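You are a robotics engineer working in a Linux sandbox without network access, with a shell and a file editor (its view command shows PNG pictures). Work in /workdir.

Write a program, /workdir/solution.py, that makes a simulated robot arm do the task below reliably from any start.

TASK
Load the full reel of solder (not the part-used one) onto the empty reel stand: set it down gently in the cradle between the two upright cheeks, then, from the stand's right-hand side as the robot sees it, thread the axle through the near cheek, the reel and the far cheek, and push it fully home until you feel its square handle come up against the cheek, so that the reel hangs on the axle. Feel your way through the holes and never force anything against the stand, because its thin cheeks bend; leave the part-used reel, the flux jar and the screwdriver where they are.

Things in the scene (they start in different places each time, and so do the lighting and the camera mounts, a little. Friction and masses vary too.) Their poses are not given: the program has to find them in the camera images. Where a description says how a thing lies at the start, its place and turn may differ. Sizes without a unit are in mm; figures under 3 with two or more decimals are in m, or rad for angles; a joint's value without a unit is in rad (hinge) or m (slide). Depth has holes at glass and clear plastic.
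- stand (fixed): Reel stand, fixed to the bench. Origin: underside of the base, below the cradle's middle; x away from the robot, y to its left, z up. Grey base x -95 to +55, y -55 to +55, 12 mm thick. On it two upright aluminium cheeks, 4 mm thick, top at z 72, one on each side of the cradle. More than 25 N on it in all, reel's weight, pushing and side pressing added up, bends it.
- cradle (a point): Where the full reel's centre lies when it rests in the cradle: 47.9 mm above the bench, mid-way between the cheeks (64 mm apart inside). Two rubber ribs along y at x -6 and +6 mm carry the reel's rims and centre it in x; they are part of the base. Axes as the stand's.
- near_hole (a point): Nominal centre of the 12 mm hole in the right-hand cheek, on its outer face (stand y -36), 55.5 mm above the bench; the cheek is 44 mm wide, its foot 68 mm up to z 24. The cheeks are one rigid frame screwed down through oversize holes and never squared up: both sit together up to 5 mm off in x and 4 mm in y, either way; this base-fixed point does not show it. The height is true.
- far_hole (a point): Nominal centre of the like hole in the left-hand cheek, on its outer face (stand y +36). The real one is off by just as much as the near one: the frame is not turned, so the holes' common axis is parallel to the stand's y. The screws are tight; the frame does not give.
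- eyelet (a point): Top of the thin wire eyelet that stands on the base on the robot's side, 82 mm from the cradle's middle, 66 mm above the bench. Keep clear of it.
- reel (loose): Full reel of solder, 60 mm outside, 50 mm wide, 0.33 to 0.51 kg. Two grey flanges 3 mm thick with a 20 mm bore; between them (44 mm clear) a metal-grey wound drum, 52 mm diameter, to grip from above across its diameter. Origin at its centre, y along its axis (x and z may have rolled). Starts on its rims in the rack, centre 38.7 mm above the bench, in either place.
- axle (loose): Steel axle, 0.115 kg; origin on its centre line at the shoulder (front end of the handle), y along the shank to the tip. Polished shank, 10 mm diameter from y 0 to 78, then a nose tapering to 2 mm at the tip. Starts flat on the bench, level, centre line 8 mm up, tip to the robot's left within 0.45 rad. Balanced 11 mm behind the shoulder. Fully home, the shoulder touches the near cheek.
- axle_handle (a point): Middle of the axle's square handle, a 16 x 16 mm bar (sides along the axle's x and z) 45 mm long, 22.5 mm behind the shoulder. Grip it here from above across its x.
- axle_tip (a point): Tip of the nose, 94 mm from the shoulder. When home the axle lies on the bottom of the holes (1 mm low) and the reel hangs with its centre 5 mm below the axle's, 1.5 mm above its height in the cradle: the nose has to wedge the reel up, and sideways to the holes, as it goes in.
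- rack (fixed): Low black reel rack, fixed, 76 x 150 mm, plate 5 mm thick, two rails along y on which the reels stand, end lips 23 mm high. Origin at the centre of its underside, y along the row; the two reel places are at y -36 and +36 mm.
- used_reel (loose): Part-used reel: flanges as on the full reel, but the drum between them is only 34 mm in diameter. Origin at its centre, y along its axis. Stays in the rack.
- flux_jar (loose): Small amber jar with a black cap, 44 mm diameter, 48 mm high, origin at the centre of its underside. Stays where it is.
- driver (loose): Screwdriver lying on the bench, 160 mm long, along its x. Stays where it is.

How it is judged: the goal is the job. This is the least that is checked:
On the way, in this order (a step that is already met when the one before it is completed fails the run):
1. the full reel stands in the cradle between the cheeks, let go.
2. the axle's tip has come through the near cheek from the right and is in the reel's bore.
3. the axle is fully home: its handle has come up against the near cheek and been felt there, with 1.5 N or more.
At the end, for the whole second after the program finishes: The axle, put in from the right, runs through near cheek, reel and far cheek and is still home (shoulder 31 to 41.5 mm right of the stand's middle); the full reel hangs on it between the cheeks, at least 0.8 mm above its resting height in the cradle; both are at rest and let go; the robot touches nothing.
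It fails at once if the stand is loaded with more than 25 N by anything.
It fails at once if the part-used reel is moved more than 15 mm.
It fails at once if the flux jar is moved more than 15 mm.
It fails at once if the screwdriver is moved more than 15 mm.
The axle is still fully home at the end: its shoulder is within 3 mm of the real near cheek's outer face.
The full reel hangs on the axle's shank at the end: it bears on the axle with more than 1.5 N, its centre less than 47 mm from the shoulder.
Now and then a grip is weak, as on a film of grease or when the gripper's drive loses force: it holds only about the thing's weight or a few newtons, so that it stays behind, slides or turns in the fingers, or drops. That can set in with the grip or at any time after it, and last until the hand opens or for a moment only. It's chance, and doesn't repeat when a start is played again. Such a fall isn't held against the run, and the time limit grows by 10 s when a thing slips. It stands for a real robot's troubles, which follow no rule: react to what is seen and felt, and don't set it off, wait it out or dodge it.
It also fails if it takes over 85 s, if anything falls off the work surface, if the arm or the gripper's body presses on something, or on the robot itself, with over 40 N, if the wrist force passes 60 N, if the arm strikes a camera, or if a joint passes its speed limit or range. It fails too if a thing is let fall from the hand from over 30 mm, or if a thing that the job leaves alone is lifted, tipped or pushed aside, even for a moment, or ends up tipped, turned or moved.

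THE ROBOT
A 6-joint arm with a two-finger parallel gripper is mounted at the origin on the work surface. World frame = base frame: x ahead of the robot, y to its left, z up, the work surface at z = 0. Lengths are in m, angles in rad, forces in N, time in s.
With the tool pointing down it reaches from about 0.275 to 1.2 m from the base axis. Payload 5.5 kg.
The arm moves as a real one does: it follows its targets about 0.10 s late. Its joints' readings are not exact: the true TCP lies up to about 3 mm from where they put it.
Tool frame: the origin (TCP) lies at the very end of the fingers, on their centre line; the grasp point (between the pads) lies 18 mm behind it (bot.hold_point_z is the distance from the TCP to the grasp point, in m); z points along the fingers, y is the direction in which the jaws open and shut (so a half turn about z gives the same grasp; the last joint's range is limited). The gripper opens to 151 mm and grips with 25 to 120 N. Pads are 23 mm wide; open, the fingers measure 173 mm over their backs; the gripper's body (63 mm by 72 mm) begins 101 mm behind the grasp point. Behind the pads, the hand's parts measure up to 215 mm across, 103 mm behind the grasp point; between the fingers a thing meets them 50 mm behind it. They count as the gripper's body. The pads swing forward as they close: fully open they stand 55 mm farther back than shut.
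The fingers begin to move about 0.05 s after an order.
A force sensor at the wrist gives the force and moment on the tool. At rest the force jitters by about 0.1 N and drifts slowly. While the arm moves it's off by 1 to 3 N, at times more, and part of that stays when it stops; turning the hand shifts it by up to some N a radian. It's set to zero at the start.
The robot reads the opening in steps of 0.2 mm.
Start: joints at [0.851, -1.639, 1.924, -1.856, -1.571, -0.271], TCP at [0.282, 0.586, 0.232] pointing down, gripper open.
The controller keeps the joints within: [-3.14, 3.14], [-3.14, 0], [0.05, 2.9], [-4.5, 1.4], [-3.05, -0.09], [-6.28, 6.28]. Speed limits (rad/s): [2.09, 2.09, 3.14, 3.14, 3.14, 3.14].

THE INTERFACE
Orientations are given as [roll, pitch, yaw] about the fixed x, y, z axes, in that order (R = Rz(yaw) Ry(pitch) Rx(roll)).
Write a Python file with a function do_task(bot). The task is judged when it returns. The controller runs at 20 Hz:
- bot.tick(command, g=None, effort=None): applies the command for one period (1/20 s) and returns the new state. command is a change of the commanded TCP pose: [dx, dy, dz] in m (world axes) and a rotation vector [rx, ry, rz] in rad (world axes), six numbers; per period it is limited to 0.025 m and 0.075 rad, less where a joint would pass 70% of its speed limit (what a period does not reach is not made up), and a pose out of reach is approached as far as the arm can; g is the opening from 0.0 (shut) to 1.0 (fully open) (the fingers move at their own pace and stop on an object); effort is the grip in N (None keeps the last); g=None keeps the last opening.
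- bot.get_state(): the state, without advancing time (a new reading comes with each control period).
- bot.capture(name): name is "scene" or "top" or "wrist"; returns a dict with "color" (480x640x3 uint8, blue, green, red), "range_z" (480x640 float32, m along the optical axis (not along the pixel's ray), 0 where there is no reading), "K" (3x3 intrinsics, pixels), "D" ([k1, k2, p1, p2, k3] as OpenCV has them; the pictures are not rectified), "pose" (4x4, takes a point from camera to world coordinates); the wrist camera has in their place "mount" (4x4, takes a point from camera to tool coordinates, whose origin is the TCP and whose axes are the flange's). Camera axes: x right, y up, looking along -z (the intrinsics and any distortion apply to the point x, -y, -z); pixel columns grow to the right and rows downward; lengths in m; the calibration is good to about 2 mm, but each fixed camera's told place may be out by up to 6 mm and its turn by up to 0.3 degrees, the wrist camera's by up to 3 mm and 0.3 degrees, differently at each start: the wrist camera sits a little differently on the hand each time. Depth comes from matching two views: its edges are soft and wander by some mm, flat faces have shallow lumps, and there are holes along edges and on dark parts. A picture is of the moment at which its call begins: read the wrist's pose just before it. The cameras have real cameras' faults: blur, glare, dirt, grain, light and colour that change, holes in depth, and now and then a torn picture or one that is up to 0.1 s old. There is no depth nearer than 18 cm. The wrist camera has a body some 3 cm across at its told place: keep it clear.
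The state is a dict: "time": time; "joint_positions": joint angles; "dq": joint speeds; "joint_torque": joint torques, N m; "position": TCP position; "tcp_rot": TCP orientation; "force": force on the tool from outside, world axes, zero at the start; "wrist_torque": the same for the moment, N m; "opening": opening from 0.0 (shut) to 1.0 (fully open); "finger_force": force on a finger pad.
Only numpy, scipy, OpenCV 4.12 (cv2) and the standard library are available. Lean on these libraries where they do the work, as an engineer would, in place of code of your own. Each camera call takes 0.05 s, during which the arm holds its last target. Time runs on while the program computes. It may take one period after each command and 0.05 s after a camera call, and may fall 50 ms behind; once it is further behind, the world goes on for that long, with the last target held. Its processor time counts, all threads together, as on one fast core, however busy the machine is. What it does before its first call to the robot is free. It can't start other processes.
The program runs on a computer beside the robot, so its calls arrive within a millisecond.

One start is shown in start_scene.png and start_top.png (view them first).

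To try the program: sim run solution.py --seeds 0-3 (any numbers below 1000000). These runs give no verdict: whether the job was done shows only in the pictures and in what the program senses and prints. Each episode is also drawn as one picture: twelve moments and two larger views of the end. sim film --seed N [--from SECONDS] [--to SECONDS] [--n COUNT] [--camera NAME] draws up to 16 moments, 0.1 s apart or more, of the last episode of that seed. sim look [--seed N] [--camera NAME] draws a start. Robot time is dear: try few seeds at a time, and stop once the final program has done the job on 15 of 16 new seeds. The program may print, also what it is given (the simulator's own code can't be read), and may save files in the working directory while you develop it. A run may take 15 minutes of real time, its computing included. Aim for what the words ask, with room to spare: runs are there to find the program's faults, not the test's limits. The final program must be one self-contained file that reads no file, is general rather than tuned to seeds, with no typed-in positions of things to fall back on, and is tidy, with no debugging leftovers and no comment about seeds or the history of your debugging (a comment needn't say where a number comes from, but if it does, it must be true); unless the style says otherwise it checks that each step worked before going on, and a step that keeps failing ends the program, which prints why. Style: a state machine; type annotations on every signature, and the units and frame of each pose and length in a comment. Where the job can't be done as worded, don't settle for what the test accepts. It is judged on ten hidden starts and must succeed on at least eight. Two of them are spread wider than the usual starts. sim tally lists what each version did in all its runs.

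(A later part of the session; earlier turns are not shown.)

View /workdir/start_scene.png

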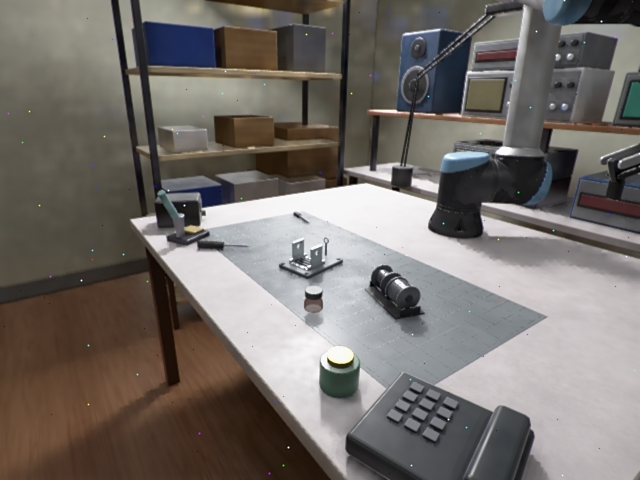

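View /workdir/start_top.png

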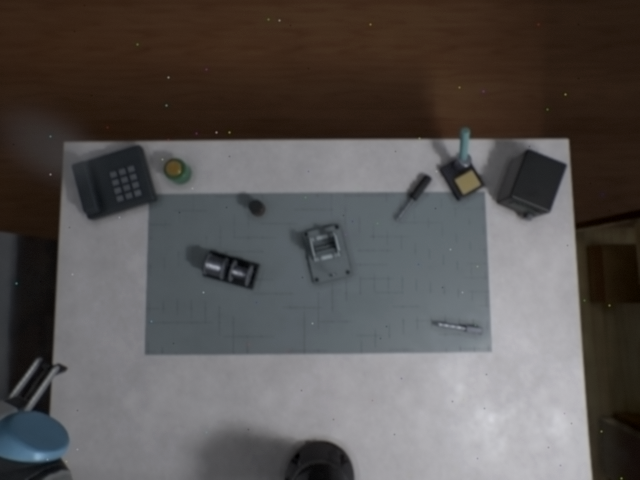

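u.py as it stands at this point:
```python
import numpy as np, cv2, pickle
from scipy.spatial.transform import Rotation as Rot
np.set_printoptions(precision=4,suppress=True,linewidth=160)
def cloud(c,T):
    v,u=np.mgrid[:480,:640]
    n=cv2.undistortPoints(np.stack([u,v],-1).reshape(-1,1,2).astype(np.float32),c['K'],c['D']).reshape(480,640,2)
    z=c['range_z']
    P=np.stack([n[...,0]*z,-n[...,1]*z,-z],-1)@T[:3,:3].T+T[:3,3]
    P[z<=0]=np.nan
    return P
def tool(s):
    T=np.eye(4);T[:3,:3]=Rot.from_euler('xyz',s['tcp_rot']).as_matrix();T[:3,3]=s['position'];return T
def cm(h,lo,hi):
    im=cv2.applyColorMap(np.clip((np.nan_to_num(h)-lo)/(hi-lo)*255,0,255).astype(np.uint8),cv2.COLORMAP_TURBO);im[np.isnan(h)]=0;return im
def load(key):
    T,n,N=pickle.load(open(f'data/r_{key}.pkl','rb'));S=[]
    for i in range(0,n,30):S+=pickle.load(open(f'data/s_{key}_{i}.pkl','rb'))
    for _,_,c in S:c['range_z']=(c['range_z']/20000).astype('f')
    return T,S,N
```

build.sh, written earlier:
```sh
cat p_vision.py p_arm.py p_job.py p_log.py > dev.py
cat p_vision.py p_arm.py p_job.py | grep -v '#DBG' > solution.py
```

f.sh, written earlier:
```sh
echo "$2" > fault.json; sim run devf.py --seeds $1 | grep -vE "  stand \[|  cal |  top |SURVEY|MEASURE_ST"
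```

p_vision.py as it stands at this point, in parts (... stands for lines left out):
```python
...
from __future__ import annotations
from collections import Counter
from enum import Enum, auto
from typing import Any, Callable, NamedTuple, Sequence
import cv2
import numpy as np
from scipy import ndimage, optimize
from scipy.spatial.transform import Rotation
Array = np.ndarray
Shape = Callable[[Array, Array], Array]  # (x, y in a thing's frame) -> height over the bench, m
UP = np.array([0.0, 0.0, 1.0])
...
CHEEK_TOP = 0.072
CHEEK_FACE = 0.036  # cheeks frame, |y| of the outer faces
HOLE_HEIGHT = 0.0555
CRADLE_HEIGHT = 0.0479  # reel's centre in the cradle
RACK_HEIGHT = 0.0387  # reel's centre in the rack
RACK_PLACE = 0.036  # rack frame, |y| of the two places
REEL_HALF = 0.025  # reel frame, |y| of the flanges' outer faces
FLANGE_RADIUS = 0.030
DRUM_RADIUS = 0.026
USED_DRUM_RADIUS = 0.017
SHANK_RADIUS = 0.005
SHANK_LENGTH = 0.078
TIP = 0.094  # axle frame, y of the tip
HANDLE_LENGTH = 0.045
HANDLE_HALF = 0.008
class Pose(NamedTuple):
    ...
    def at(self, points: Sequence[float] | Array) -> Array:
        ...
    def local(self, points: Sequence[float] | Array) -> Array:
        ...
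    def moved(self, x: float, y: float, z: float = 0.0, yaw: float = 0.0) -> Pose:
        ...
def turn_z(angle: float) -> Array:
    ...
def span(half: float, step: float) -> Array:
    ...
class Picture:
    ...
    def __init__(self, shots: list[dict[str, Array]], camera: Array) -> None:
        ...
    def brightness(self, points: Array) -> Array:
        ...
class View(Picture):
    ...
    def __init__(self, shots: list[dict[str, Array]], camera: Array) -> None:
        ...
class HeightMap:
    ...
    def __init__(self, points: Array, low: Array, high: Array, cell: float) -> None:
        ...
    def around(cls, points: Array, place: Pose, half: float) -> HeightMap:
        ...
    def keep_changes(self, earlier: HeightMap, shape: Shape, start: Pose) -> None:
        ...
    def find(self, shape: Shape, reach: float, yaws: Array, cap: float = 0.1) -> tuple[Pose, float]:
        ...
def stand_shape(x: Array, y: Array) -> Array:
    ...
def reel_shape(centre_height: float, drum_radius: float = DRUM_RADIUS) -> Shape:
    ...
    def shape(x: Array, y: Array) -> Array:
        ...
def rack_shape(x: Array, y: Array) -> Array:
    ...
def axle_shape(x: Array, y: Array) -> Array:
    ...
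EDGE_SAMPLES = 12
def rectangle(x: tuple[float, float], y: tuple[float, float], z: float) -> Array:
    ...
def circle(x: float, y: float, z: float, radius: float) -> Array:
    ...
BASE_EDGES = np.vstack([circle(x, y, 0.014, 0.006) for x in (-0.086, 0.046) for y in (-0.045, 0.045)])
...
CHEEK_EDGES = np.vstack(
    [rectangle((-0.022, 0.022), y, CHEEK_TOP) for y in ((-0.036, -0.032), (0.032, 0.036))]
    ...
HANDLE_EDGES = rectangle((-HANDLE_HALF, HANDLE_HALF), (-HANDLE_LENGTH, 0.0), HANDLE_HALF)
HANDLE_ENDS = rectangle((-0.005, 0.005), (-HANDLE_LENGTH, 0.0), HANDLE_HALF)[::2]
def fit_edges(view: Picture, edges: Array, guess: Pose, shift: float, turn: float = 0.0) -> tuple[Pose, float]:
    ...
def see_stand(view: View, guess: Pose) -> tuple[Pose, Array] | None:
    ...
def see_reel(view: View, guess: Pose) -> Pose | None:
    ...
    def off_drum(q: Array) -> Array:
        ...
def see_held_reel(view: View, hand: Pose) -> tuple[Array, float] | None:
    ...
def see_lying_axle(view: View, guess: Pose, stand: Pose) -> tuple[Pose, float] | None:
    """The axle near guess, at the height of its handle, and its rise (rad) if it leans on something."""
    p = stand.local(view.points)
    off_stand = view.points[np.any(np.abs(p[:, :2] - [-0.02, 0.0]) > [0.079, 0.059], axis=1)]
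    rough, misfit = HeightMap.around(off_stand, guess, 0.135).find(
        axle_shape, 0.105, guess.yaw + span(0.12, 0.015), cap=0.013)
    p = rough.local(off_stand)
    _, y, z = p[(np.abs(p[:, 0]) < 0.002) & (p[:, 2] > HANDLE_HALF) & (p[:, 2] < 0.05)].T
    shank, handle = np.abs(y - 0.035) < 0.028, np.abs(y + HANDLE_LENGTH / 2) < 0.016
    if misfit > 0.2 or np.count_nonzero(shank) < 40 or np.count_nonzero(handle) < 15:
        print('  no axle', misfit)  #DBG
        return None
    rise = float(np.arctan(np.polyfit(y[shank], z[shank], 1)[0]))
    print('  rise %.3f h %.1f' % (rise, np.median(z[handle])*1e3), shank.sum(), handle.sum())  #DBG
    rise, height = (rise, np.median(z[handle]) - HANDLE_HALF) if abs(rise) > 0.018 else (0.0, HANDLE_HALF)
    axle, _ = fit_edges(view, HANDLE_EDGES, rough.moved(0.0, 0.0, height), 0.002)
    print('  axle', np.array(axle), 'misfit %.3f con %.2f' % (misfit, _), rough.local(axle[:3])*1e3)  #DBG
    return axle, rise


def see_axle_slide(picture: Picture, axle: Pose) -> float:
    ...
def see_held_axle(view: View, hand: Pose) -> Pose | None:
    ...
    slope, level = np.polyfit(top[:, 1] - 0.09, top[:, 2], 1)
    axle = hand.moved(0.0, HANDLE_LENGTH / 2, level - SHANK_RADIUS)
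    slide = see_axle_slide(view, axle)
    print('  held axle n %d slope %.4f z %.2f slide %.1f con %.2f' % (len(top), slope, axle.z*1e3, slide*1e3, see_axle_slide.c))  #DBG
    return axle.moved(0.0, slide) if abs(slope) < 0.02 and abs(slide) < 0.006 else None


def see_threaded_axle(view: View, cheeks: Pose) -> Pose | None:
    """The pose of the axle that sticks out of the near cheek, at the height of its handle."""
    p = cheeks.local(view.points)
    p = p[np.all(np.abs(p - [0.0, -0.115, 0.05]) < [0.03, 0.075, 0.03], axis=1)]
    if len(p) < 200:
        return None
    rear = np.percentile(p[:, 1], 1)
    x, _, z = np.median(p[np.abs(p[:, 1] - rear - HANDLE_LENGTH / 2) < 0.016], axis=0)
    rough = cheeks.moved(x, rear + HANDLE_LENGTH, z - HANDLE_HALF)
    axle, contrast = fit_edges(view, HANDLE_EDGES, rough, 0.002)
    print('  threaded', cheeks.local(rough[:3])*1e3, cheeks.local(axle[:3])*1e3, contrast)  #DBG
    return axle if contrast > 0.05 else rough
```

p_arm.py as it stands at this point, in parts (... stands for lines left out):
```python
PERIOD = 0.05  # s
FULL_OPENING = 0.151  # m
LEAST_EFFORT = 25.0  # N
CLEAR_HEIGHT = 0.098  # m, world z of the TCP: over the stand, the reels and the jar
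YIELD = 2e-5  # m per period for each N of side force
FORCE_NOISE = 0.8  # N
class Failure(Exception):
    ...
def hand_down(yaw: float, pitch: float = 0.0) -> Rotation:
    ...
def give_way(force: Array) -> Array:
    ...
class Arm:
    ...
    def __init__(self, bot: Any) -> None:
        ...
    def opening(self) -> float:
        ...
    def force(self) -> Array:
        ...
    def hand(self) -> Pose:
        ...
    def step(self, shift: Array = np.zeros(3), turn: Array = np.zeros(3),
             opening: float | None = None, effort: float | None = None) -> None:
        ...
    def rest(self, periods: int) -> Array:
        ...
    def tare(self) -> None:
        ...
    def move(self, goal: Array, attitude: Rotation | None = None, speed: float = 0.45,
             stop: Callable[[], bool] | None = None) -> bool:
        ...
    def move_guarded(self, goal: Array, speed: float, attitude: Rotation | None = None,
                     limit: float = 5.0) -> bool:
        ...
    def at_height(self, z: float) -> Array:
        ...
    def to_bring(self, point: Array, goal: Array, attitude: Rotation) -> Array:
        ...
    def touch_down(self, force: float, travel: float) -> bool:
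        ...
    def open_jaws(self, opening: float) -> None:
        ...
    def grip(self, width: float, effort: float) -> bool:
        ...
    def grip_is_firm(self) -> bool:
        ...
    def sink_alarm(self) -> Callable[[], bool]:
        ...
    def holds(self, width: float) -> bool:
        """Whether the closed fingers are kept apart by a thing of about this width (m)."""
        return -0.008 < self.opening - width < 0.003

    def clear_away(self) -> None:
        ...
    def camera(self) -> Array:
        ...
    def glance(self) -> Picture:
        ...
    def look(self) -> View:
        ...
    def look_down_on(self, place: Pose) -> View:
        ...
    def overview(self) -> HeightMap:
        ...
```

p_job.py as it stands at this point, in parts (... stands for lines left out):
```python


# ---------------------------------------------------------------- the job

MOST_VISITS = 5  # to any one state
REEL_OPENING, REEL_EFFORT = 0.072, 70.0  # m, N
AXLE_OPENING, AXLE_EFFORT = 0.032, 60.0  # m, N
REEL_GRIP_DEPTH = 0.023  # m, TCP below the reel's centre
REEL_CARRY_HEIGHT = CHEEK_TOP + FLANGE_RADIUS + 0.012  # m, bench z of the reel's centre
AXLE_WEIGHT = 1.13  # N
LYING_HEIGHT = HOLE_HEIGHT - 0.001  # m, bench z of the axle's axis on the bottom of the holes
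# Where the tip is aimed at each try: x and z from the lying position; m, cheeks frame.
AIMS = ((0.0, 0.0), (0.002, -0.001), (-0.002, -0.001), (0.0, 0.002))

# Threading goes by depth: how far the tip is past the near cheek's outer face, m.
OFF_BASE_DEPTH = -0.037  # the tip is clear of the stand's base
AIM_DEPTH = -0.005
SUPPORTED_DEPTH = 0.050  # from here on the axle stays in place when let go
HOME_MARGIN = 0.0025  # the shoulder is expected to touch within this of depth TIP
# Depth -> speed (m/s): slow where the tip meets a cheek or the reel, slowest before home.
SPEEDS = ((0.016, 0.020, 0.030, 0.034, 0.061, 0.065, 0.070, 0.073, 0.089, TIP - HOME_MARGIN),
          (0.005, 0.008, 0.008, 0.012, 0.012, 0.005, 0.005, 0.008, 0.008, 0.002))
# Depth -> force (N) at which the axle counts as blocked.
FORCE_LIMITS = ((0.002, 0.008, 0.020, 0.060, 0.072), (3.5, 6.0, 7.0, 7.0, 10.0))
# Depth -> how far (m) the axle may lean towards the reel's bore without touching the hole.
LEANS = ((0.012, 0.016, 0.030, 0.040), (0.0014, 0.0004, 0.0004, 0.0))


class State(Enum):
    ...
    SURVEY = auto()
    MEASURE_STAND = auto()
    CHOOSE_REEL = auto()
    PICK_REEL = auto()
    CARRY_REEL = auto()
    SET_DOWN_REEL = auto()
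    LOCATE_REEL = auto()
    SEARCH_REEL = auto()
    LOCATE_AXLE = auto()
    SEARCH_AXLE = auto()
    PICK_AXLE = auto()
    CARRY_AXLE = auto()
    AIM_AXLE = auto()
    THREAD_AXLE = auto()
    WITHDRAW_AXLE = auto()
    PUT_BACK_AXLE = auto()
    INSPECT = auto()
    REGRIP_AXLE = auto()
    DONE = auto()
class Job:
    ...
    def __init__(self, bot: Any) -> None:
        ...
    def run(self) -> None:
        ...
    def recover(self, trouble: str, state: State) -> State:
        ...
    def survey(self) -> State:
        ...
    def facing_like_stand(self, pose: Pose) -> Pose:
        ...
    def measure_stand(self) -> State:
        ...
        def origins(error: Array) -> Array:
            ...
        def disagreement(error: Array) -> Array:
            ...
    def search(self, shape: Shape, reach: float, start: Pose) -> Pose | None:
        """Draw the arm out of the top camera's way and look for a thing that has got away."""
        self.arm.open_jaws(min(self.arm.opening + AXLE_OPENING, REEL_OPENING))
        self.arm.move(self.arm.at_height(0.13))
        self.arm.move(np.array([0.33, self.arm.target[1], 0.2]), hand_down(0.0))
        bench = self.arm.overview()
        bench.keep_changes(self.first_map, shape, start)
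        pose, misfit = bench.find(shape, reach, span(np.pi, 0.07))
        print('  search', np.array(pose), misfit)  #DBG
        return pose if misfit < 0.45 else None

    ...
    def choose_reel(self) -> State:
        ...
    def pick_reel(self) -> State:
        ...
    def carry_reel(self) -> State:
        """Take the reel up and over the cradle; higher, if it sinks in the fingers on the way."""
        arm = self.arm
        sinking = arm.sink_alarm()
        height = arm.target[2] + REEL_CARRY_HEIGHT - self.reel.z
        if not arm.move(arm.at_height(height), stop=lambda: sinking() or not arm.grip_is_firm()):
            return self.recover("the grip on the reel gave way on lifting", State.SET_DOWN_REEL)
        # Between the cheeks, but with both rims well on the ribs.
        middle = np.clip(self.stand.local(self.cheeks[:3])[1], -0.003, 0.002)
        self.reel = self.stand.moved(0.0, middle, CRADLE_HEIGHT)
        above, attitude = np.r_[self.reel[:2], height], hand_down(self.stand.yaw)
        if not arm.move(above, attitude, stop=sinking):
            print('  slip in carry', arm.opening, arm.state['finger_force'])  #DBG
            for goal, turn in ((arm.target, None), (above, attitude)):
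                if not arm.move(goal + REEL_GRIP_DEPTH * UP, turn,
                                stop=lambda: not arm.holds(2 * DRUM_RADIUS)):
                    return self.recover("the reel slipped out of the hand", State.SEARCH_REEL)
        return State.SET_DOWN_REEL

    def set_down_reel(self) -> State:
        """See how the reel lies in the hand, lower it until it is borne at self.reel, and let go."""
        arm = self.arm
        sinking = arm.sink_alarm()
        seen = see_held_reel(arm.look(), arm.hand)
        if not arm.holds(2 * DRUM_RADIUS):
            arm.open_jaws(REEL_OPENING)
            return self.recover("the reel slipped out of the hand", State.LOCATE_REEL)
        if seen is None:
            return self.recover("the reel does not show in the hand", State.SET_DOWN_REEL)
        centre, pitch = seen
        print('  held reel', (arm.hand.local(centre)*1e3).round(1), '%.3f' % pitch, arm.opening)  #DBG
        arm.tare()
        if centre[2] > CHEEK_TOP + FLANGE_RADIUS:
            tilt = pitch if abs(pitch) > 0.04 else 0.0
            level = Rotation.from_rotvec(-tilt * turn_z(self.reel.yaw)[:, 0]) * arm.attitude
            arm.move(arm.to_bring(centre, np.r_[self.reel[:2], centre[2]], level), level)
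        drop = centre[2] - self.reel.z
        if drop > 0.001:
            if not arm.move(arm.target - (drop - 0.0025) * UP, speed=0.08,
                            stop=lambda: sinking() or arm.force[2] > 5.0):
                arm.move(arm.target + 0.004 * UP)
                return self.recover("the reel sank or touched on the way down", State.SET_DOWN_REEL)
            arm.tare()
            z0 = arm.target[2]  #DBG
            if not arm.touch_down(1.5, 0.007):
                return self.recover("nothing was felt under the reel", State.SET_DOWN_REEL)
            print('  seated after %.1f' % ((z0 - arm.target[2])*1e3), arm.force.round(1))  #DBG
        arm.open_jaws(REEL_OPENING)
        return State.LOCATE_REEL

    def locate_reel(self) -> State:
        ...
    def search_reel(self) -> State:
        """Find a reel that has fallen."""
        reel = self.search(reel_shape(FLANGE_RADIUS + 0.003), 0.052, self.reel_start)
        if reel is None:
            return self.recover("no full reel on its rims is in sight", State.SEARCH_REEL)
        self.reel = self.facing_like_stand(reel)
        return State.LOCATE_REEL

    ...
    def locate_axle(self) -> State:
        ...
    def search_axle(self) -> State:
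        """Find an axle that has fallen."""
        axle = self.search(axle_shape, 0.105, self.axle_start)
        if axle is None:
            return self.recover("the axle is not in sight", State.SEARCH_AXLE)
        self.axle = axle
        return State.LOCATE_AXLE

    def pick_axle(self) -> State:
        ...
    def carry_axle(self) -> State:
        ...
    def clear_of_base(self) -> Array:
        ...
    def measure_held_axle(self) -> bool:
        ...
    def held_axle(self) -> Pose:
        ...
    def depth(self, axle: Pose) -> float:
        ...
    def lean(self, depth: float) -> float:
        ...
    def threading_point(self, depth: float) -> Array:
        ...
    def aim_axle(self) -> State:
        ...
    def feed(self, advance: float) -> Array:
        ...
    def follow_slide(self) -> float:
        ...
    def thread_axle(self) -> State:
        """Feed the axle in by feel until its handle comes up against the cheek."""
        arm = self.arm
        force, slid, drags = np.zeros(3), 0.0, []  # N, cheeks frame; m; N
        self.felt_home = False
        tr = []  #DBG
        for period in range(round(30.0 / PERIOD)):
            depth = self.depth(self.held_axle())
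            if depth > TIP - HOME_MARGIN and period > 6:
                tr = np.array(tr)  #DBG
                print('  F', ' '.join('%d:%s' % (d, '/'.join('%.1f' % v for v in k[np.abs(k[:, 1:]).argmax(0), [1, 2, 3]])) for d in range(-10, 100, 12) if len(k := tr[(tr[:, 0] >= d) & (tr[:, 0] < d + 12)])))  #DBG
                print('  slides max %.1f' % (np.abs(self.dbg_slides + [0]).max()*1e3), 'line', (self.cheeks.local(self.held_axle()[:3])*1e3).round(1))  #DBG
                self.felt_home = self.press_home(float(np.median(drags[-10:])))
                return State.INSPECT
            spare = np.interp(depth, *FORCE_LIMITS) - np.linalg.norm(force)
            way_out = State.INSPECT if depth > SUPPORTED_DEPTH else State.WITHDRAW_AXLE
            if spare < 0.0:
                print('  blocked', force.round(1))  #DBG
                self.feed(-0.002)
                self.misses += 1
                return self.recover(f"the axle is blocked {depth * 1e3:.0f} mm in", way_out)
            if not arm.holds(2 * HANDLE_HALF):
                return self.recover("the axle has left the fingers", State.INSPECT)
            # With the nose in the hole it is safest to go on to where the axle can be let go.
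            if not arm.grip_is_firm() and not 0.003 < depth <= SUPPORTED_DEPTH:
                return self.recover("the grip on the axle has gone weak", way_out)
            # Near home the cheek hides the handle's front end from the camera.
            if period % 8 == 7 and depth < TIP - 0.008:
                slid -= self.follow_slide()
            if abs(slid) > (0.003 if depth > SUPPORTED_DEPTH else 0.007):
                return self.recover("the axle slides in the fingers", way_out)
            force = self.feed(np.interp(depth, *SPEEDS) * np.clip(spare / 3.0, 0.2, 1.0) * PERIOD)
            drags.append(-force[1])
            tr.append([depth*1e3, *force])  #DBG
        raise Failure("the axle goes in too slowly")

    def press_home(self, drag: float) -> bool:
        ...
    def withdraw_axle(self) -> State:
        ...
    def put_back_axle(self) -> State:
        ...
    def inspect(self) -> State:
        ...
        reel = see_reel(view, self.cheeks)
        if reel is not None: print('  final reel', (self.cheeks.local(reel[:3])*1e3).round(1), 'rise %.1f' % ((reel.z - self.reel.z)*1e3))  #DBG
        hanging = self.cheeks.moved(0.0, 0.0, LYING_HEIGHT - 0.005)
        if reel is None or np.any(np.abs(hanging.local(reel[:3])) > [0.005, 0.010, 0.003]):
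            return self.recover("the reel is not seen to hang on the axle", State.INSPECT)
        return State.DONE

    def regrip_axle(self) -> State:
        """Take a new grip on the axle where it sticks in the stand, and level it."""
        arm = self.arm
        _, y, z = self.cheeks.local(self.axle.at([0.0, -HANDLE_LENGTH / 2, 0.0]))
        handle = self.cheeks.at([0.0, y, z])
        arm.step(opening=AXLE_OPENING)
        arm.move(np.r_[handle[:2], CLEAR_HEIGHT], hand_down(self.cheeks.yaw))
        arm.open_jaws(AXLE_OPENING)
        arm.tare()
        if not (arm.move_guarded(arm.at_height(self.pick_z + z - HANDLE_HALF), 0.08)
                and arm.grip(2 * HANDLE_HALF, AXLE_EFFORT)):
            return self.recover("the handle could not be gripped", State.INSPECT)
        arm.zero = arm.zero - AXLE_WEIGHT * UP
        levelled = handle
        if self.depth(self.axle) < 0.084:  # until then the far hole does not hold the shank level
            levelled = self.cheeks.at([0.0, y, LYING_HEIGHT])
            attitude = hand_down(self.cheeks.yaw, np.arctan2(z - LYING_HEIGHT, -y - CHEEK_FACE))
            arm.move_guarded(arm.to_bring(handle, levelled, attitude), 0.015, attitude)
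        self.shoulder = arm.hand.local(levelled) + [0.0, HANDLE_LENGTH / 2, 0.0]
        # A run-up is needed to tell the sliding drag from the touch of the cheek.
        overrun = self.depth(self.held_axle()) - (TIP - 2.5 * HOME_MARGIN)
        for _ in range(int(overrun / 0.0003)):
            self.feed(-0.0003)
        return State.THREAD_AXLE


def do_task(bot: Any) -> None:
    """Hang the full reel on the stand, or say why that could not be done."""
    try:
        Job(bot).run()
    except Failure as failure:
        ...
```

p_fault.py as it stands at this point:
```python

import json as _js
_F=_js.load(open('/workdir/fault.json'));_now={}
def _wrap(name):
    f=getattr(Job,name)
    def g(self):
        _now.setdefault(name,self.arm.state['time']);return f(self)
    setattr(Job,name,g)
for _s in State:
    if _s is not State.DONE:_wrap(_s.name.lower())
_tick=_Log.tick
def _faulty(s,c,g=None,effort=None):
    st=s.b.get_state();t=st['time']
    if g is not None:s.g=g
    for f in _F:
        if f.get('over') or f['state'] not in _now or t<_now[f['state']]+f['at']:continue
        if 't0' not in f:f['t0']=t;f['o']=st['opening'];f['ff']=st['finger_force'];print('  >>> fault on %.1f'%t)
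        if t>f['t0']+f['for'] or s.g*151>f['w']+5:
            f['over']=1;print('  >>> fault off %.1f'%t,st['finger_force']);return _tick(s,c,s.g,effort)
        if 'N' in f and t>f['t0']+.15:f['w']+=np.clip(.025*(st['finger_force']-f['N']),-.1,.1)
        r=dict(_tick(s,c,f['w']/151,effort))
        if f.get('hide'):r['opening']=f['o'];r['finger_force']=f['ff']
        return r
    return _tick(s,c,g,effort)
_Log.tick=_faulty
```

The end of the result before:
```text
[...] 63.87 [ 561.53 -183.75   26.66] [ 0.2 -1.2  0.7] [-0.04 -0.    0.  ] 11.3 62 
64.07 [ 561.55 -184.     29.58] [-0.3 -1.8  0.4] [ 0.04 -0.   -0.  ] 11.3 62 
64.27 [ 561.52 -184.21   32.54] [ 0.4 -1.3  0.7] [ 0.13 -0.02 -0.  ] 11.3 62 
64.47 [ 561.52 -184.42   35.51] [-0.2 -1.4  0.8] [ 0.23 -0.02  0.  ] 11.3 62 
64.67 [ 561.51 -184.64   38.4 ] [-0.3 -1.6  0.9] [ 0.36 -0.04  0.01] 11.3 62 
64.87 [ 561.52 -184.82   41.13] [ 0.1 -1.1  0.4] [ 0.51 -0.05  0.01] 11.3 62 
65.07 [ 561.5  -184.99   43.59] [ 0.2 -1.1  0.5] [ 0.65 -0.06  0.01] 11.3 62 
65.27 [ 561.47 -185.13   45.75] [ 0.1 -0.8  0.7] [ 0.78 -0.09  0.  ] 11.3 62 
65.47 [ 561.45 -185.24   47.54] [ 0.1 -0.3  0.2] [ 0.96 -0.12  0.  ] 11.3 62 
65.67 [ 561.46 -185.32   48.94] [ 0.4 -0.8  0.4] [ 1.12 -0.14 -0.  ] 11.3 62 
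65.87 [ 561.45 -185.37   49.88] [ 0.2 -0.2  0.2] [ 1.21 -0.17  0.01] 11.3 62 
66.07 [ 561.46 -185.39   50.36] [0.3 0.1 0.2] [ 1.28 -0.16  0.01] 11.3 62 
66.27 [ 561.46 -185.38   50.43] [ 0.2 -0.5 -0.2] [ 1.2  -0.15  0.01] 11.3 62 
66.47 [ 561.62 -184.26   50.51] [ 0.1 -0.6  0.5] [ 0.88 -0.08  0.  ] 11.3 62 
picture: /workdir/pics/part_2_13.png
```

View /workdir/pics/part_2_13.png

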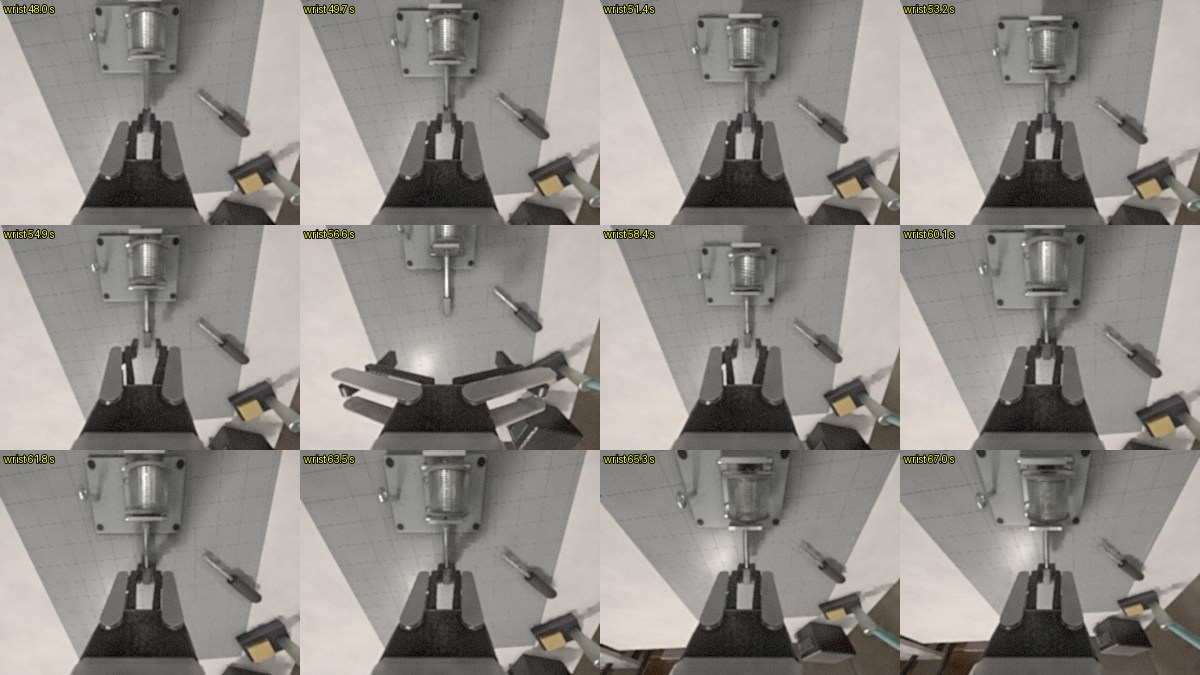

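```bash
cd /workdir; cat > ed.py <<'E'
def sub(s,a,b):
    assert s.count(a)==1,(s.count(a),a);return s.replace(a,b)
def between(s,a,b,new):
    i=s.index(a);j=s.index(b,i);return s[:i]+new+s[j:]
E
python3 - <<'E'
from ed import *
s=open('p_vision.py').read()
s=sub(s,"guess.yaw + span(0.12, 0.015), cap","guess.yaw + span(0.24, 0.016), cap")
s=between(s,"def see_threaded_axle","    print('  threaded'",'''def see_threaded_axle(view: View, cheeks: Pose) -> Pose | None:
    """The axle that sticks out of the near cheek, as a level pose through its handle's middle."""
    p = cheeks.local(view.points)
    p = p[np.all((p > [-0.03, -0.19, 0.015]) & (p < [0.03, -CHEEK_FACE - 0.004, 0.08]), axis=1)]
    if len(p) < 200 or np.percentile(p[:, 2], 90) < 0.04:
        return None
    middle = np.percentile(p[:, 1], 1) + HANDLE_LENGTH / 2
    x, _, z = np.median(p[np.abs(p[:, 1] - middle) < 0.016], axis=0)
    rough = cheeks.moved(x, middle + HANDLE_LENGTH / 2, z - HANDLE_HALF)
    axle, contrast = fit_edges(view, HANDLE_EDGES, rough, 0.002)
''')
open('p_vision.py','w').write(s)
s=open('p_arm.py').read()
s=sub(s,"return -0.008 < self.opening - width < 0.003","return 0.45 * width < self.opening < width + 0.003")
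open('p_arm.py','w').write(s)
s=open('p_job.py').read()
s=sub(s,"REEL_CARRY_HEIGHT = CHEEK_TOP + FLANGE_RADIUS + 0.012  # m, bench z of the reel's centre\n",
"# Bench z of the carried reel's centre (m): it clears the cheeks even if it sinks to the fingertips.\nREEL_CARRY_HEIGHT = CHEEK_TOP + FLANGE_RADIUS + REEL_GRIP_DEPTH + 0.004\n")
s=sub(s,"over the cradle; higher, if it sinks in the fingers on the way.","over the cradle, or back down if the grip gives way at once.")
s=between(s,"        above, attitude = np.r_","        return State.SET_DOWN_REEL\n\n    def set_down",'''        if not arm.move(np.r_[self.reel[:2], height], hand_down(self.stand.yaw),
                        stop=lambda: not arm.holds(2 * DRUM_RADIUS)):
            return self.recover("the reel slipped out of the hand", State.SEARCH_REEL)
''')
s=between(s,"            if not arm.move(arm.target - (drop - 0.0025)","                arm.move(arm.target + 0.004",'''            hover = arm.target - (drop - 0.002) * UP
            low = hover[2] + REEL_GRIP_DEPTH + 0.003  # below this a sunken reel could strike
            if not arm.move(hover, speed=0.09,
                            stop=lambda: arm.force[2] > 5.0 or (arm.target[2] < low and sinking())):
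''')
s=sub(s,"MOST_VISITS = 5","MOST_VISITS = 6")
s=sub(s,"(0.005, 0.008, 0.008, 0.012, 0.012, 0.005, 0.005, 0.008, 0.008, 0.002))","(0.006, 0.010, 0.010, 0.016, 0.016, 0.006, 0.006, 0.010, 0.010, 0.002))")
s=sub(s,"SUPPORTED_DEPTH = ","WEDGED_DEPTH = 0.030  # the nose has lifted the reel's near end\nSUPPORTED_DEPTH = ")
s=sub(s,"(0.003 if depth > SUPPORTED_DEPTH else 0.007)","(0.007 if WEDGED_DEPTH < depth <= SUPPORTED_DEPTH else 0.003)")
s=between(s,"    def regrip_axle","        # A run-up",'''    def regrip_axle(self) -> State:
        """Take a new grip on the axle where it sticks in the stand, and level it."""
        arm = self.arm
        _, y, z = self.cheeks.local(self.axle.at([0.0, -HANDLE_LENGTH / 2, 0.0]))
        handle = levelled = self.cheeks.at([0.0, y, z])
        rise = 0.0  # rad
        if self.depth(self.axle) < LEVEL_DEPTH:
            out, sag = -y - CHEEK_FACE, LYING_HEIGHT - z
            rise = np.arctan2(sag, out)
            levelled = self.cheeks.at([0.0, -CHEEK_FACE - np.hypot(sag, out), LYING_HEIGHT])
        arm.step(opening=AXLE_OPENING)
        arm.move(np.r_[handle[:2], CLEAR_HEIGHT], hand_down(self.cheeks.yaw, rise))
        arm.open_jaws(AXLE_OPENING)
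        arm.tare()
        if not (arm.move_guarded(arm.at_height(self.pick_z + z - HANDLE_HALF), 0.09)
                and arm.grip(2 * HANDLE_HALF, AXLE_EFFORT)):
            return self.recover("the handle could not be gripped", State.INSPECT)
        arm.zero = arm.zero - AXLE_WEIGHT * UP
        upright = hand_down(self.cheeks.yaw)
        if not arm.move_guarded(arm.to_bring(handle, levelled, upright), 0.025, upright, 8.0):
            arm.open_jaws(AXLE_OPENING)
            return self.recover("the axle binds on being levelled", State.INSPECT)
        self.shoulder = arm.hand.local(levelled) + [0.0, HANDLE_LENGTH / 2, 0.0]
        if self.depth(self.axle) < LEVEL_DEPTH:
            self.follow_slide()
''')
s=sub(s,"HOME_MARGIN = ","LEVEL_DEPTH = 0.084  # from here on the far hole holds the shank level\nHOME_MARGIN = ")
open('p_job.py','w').write(s)
s=open('p_fault.py').read()
s=sub(s,"        _now.setdefault(name,self.arm.state['time']);return f(self)","""        for q in _F:
            if 'dx' in q and q['when']==name and name not in _now:self.cheeks=self.cheeks.moved(*q['dx']);print('  >>> cheeks misplaced')
        _now.setdefault(name,self.arm.state['time']);return f(self)""")
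open('p_fault.py','w').write(s)
E
sh build.sh
sh f.sh 13 '[{"state":"carry_reel","at":1.1,"for":0.09,"w":52.0},{"state":"thread_axle","at":5.0,"for":0.3,"w":16.6}]' | sed -n '1,2p;9,$p'
sh f.sh 14 '[{"state":"none","when":"carry_axle","dx":[0.003,0,0.0015]}]' | sed -n '1,2p;18,$p'
```

```text
seed 13: ran (28.07 s, 2.22 s of it while the program computed)
  peaks (forces smoothed over 0.04 s; joint_speed as a share of its limit): {'wrist_N': 6.12, 'joint_speed': 0.49}
      weight [-0.  -0.4 -4.6] 49.4
    12.8 CARRY_REEL
      >>> fault on 13.9
      >>> fault off 14.1 0.0
    14.5 s: the reel slipped out of the hand; next: SEARCH_REEL
    14.5 SEARCH_REEL
      search [ 0.32  0.02  0.   -2.94] 0.7480142116546631
    16.3 s: no full reel on its rims is in sight; next: SEARCH_REEL
    16.3 SEARCH_REEL
      search [ 0.328  0.012  0.    -0.28 ] 0.693311870098114
    18.4 s: no full reel on its rims is in sight; next: SEARCH_REEL
    18.4 SEARCH_REEL
      search [ 0.332  0.012  0.    -1.82 ] 0.7303090691566467
    20.4 s: no full reel on its rims is in sight; next: SEARCH_REEL
    20.4 SEARCH_REEL
      search [ 0.34  0.02  0.   -3.01] 0.6956220865249634
    22.4 s: no full reel on its rims is in sight; next: SEARCH_REEL
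    22.4 SEARCH_REEL
      search [ 0.332  0.012  0.    -0.49 ] 0.7271955013275146
    24.3 s: no full reel on its rims is in sight; next: SEARCH_REEL
    24.3 SEARCH_REEL
      search [0.332 0.012 0.    1.19 ] 0.7098481059074402
    26.2 s: no full reel on its rims is in sight; next: SEARCH_REEL
    Stopped: SEARCH_REEL was tried 6 times without success.
    log 63376
seed 13 drawn, picture: /workdir/pics/film_19_13.png
1 run
seed 14: ran (50.69 s, 1.14 s of it while the program computed)
  peaks (forces smoothed over 0.04 s; joint_speed as a share of its limit): {'wrist_N': 10.28, 'joint_speed': 0.48}
      rise 0.002 h 15.8 225 104
      axle [ 0.5341 -0.2666  0.008  -0.048 ] misfit 0.028 con 0.27 [-1.2  1.1  8. ]
    22.5 PICK_AXLE
      held axle n 410 slope -0.0031 z 22.07 slide 0.2 con 0.30
    28.9 CARRY_AXLE
      >>> cheeks misplaced
      held axle n 406 slope -0.0024 z 56.07 slide 0.2 con 0.38
    30.8 AIM_AXLE
      held axle n 406 slope 0.0001 z 56.01 slide 0.2 con 0.36
    33.1 THREAD_AXLE
      F -10:-0.4/-0.4/0.4 2:-1.1/-0.8/-1.0 14:-3.1/-3.3/-1.5 26:-1.7/-1.8/-1.9 38:-2.0/-1.5/-1.9 50:-1.4/-1.5/-2.3 62:-1.7/-2.4/-2.3 74:-1.8/-4.7/-2.2 86:-1.6/-3.2/-1.7
      slides max 0.6 line [ -2.5 -38.4  52.5]
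      home drag 2.6 push 7.1 at 0.8
    47.1 INSPECT
      threaded [ -2.8011 -36.4582  52.529 ] [ -3.0011 -36.0582  52.529 ] 0.5458798506199616
      reel [0.5294 0.0651 0.     0.18  ] misfit 0.116 [-0.3 49.3  1.2 -1.  25.2] 0.32
      final reel [-2.8  7.3 47.8] rise 1.1
    Done: the axle is home and the full reel hangs on it.
    log 60243
seed 14 drawn, picture: /workdir/pics/film_20_14.png
1 run
```

View /workdir/pics/film_19_13.png

```bash
cd /workdir; python3 - <<'E'
from u import *
T,S,N=load(63376)
c=S[-1][2];P=np.nanmedian([cloud(c,c['pose']) for _,_,c in S[-5:]],0)
cv2.imwrite('m.png',np.hstack([cv2.resize(x[210:320,230:380],None,fx=6,fy=6,interpolation=cv2.INTER_CUBIC) for x in(c['color'],cm(P[...,2],0,.08))]))
E
```

View /workdir/m.png

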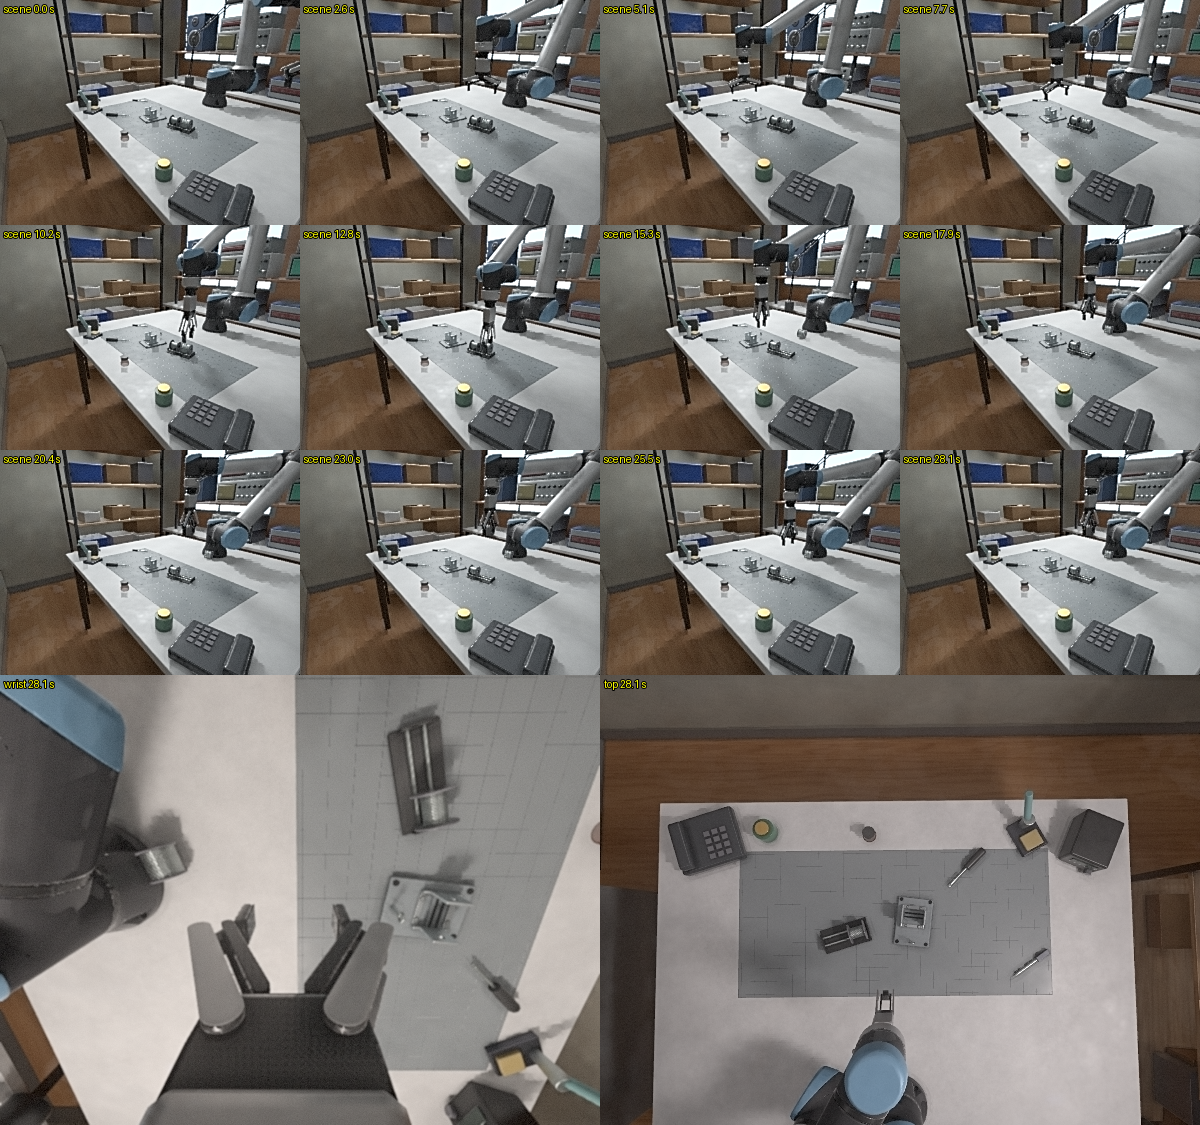

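```text
<stdin>:3: RuntimeWarning: All-NaN slice encountered
```

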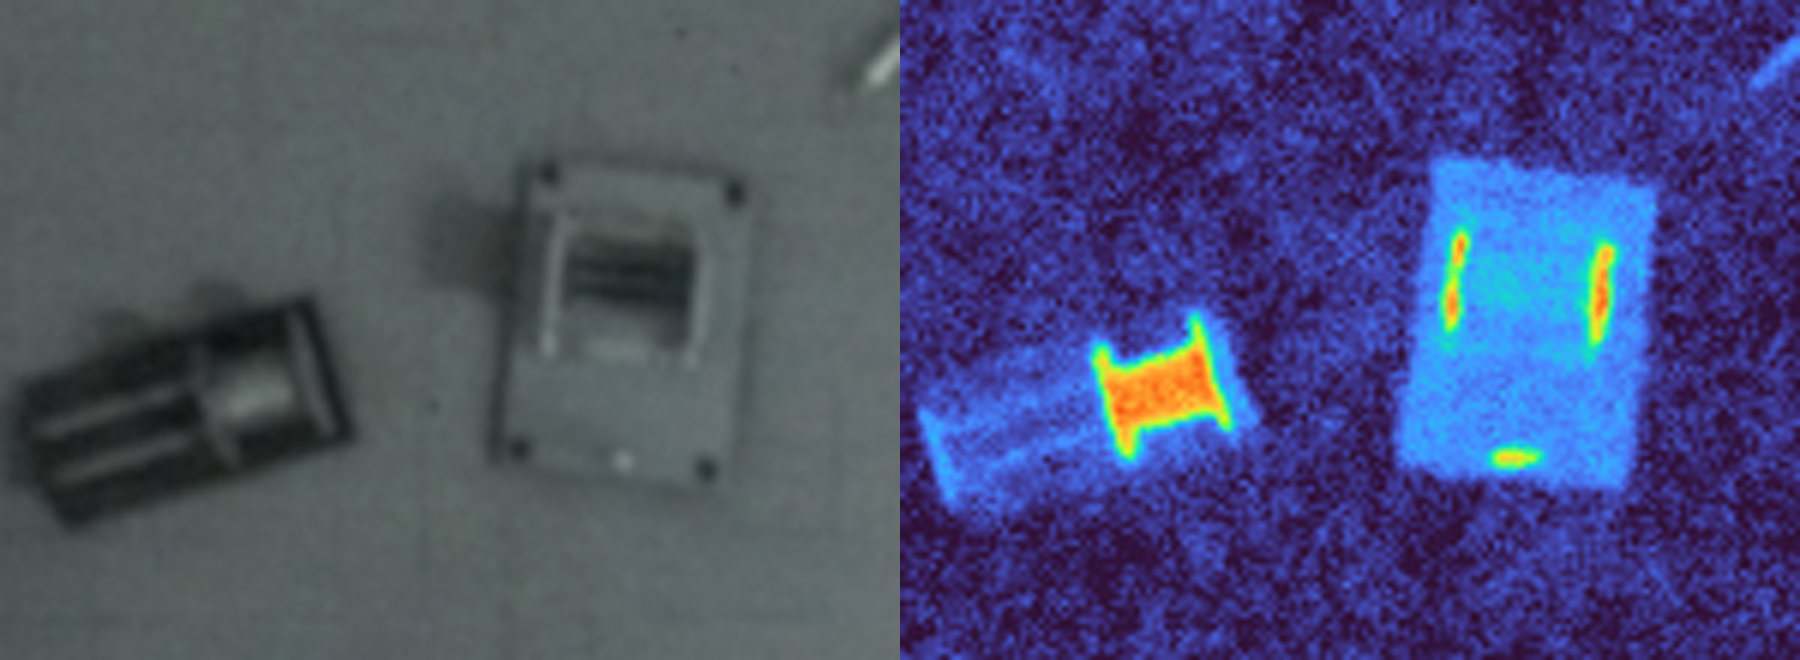

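```bash
cd /workdir; python3 - <<'E'
from ed import *
s=open('p_job.py').read()
s=sub(s,"        self.arm.open_jaws(min(self.arm.opening + AXLE_OPENING, REEL_OPENING))\n        self.arm.move(self.arm.at_height(0.13))\n","        self.arm.clear_away()\n        self.arm.step(opening=AXLE_OPENING)\n")
s=sub(s,"        return pose if misfit < 0.45 else None","        return pose if misfit < 0.45 and 0.32 < np.hypot(pose.x, pose.y) < 1.05 else None")
s=sub(s,'look for a thing that has got away."""','look within its reach for a lost thing."""')
s=sub(s,'"no full reel on its rims is in sight"','"no full reel is seen on its rims within reach"')
s=sub(s,'"the axle is not in sight", State.SEARCH_AXLE','"the axle is not seen within reach", State.SEARCH_AXLE')
open('p_job.py','w').write(s)
E
sh build.sh
sh f.sh 15 '[{"state":"thread_axle","at":5.0,"for":0.3,"w":16.6}]' | sed -n '1,2p;22,$p'
sh f.sh 16 '[{"state":"none","when":"carry_axle","dx":[-0.0058,0,0]}]' | sed -n '1,2p;22,$p'
sh f.sh 17 '[{"state":"set_down_reel","at":1.3,"for":0.04,"w":52.1},{"state":"thread_axle","at":11.2,"for":99,"w":15.6,"N":1.3,"hide":1}]' | sed -n '1,2p;10,$p'
```

```text
seed 15: ran (62.27 s, 1.32 s of it while the program computed)
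  peaks (forces smoothed over 0.04 s; joint_speed as a share of its limit): {'wrist_N': 8.41, 'joint_speed': 0.49}
    29.4 CARRY_AXLE
      held axle n 409 slope 0.0009 z 54.72 slide 0.0 con 0.34
    31.7 AIM_AXLE
      held axle n 408 slope -0.0010 z 54.35 slide 0.0 con 0.36
    34.1 THREAD_AXLE
      slid -1.2 at 2.6 [-0.1 -0.2 -0.1]
      >>> fault on 39.1
      slid 5.4 at 29.3 [ 0.1 -0.3  1. ]
    39.4 s: the axle slides in the fingers; next: WITHDRAW_AXLE
    39.4 WITHDRAW_AXLE
      >>> fault off 39.5 0.0
    39.7 s: the axle does not come back out; next: INSPECT
    39.7 INSPECT
      threaded [  -3.2718 -105.423    17.6487] [  -3.3718 -106.523    17.6487] 0.31792035059951435
    41.7 s: the handle is 71 mm off the cheek; next: REGRIP_AXLE
    41.7 REGRIP_AXLE
      slid -2.0 at 14.4 [-0.   0.1 -0.8]
    48.5 THREAD_AXLE
      F 14:-0.5/-1.6/-0.7 26:-0.3/-1.8/0.9 38:-0.6/-1.7/1.5 50:-0.8/-2.4/2.0 62:-0.7/-2.9/1.8 74:0.5/-3.4/1.5 86:0.6/-2.5/1.2
      slides max 5.6 line [  0.1 -38.5  55.6]
      home drag 2.3 push 7.1 at 0.2
    58.6 INSPECT
      threaded [  0.3473 -36.0775  54.0926] [  0.1473 -36.3775  54.0926] 0.6548176603664476
      reel [ 0.5232 -0.0316  0.     -0.226 ] misfit 0.112 [-0.3 49.1  6.5 -0.2 25.3] 0.30
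      final reel [-0.   8.5 49.1] rise 1.4
    Done: the axle is home and the full reel hangs on it.
    log 36507
seed 15 drawn, picture: /workdir/pics/film_21_15.png
1 run
seed 16: stopped at 85.00 s: out of time (85.0 s, 0.97 s of it while the program computed)
  peaks (forces smoothed over 0.04 s; joint_speed as a share of its limit): {'wrist_N': 8.42, 'joint_speed': 0.56}
      weak grip, again 0.015662745358090188 6.091683357954025
      held axle n 415 slope -0.0027 z 22.05 slide -0.2 con 0.39
    32.2 CARRY_AXLE
      >>> cheeks misplaced
      held axle n 417 slope -0.0064 z 54.59 slide -0.2 con 0.41
    33.7 AIM_AXLE
      held axle n 417 slope -0.0020 z 54.57 slide 0.0 con 0.43
    36.1 THREAD_AXLE
      blocked [ 6.6 -2.4 -0.2]
    47.4 s: the axle is blocked 30 mm in; next: WITHDRAW_AXLE
    47.4 WITHDRAW_AXLE
    50.7 AIM_AXLE
      held axle n 417 slope -0.0033 z 53.41 slide 0.0 con 0.42
    51.9 THREAD_AXLE
      blocked [ 6.3 -3.1  0.8]
    59.5 s: the axle is blocked 23 mm in; next: WITHDRAW_AXLE
    59.5 WITHDRAW_AXLE
    62.1 AIM_AXLE
      held axle n 418 slope -0.0050 z 53.42 slide -0.2 con 0.42
    63.4 THREAD_AXLE
      blocked [-0.5 -3.7 -0. ]
    64.7 s: the axle is blocked 1 mm in; next: WITHDRAW_AXLE
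    64.7 WITHDRAW_AXLE
    65.2 AIM_AXLE
      held axle n 418 slope -0.0038 z 56.40 slide 0.0 con 0.42
    66.5 THREAD_AXLE
      blocked [ 4.8 -4.7 -1.6]
    72.3 s: the axle is blocked 17 mm in; next: WITHDRAW_AXLE
    72.3 WITHDRAW_AXLE
    74.3 AIM_AXLE
      held axle n 415 slope -0.0055 z 54.41 slide -0.2 con 0.43
    75.6 THREAD_AXLE
    log 39998
seed 16 drawn, picture: /workdir/pics/film_22_16.png
1 run
seed 17: ran (62.31 s, 1.11 s of it while the program computed)
  peaks (forces smoothed over 0.04 s; joint_speed as a share of its limit): {'wrist_N': 11.87, 'joint_speed': 0.45}
    12.9 CARRY_REEL
    15.2 SET_DOWN_REEL
      held reel [-0.   0.4 24.8] 0.005 0.04936738726790451
      >>> fault on 16.5
      >>> fault off 16.5 73.30616856459528
    17.1 s: the reel sank or touched on the way down; next: SET_DOWN_REEL
    17.1 SET_DOWN_REEL
      held reel [ 0.   0.4 18.1] 0.013 0.04877259946949602
      seated after 3.5 [-1.6  0.3  3.4]
    20.6 LOCATE_REEL
      reel [ 0.6057  0.0145  0.     -0.0662] misfit 0.045 [-0.3 47.5 -2.5  0.8 25.3] 0.30
      reel in stand [-1.1 -0.3 47.5]
    22.3 LOCATE_AXLE
      rise 0.004 h 15.8 222 110
      axle [ 0.3943 -0.3147  0.008   0.036 ] misfit 0.041 con 0.27 [0.1 1.  8. ]
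    24.1 PICK_AXLE
      held axle n 409 slope -0.0002 z 22.23 slide 0.0 con 0.54
    30.6 CARRY_AXLE
      held axle n 419 slope -0.0025 z 53.99 slide -0.2 con 0.49
    33.0 AIM_AXLE
      held axle n 419 slope -0.0014 z 54.43 slide -0.2 con 0.49
    35.4 THREAD_AXLE
      >>> fault on 46.5
      F -10:-0.3/-0.3/-0.3 2:-0.5/0.3/0.5 14:0.5/-1.4/-1.0 26:-0.5/-1.2/-1.2 38:0.7/-0.8/-1.4 50:0.6/-1.4/-1.4 62:0.9/-2.0/-1.2 74:1.3/-4.0/-2.9 86:0.4/-2.9/-2.0
      slides max 0.4 line [  0.  -38.4  54. ]
    50.4 INSPECT
      >>> fault off 50.5 1.3035063073039055
      threaded [  0.1141 -43.1713  54.0853] [ -0.0859 -41.5713  54.0853] 0.5542070640819382
    52.3 s: the handle is 6 mm off the cheek; next: REGRIP_AXLE
    52.3 REGRIP_AXLE
    56.1 THREAD_AXLE
      F 86:-0.5/-3.2/1.7
      slides max 0.4 line [ -0.  -38.5  54.2]
      home drag 2.9 push 7.6 at 0.5
    58.6 INSPECT
      threaded [  0.2007 -35.7267  54.0601] [ -0.0993 -36.0267  54.0601] 0.6430056525002719
      reel [ 0.6033  0.0223  0.     -0.0662] misfit 0.117 [-0.1 49.   9.3 -2.9 25.3] 0.32
      final reel [ 0.1  8.3 49. ] rise 1.5
    Done: the axle is home and the full reel hangs on it.
    log 67100
seed 17 drawn, picture: /workdir/pics/film_23_17.png
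1 run
```

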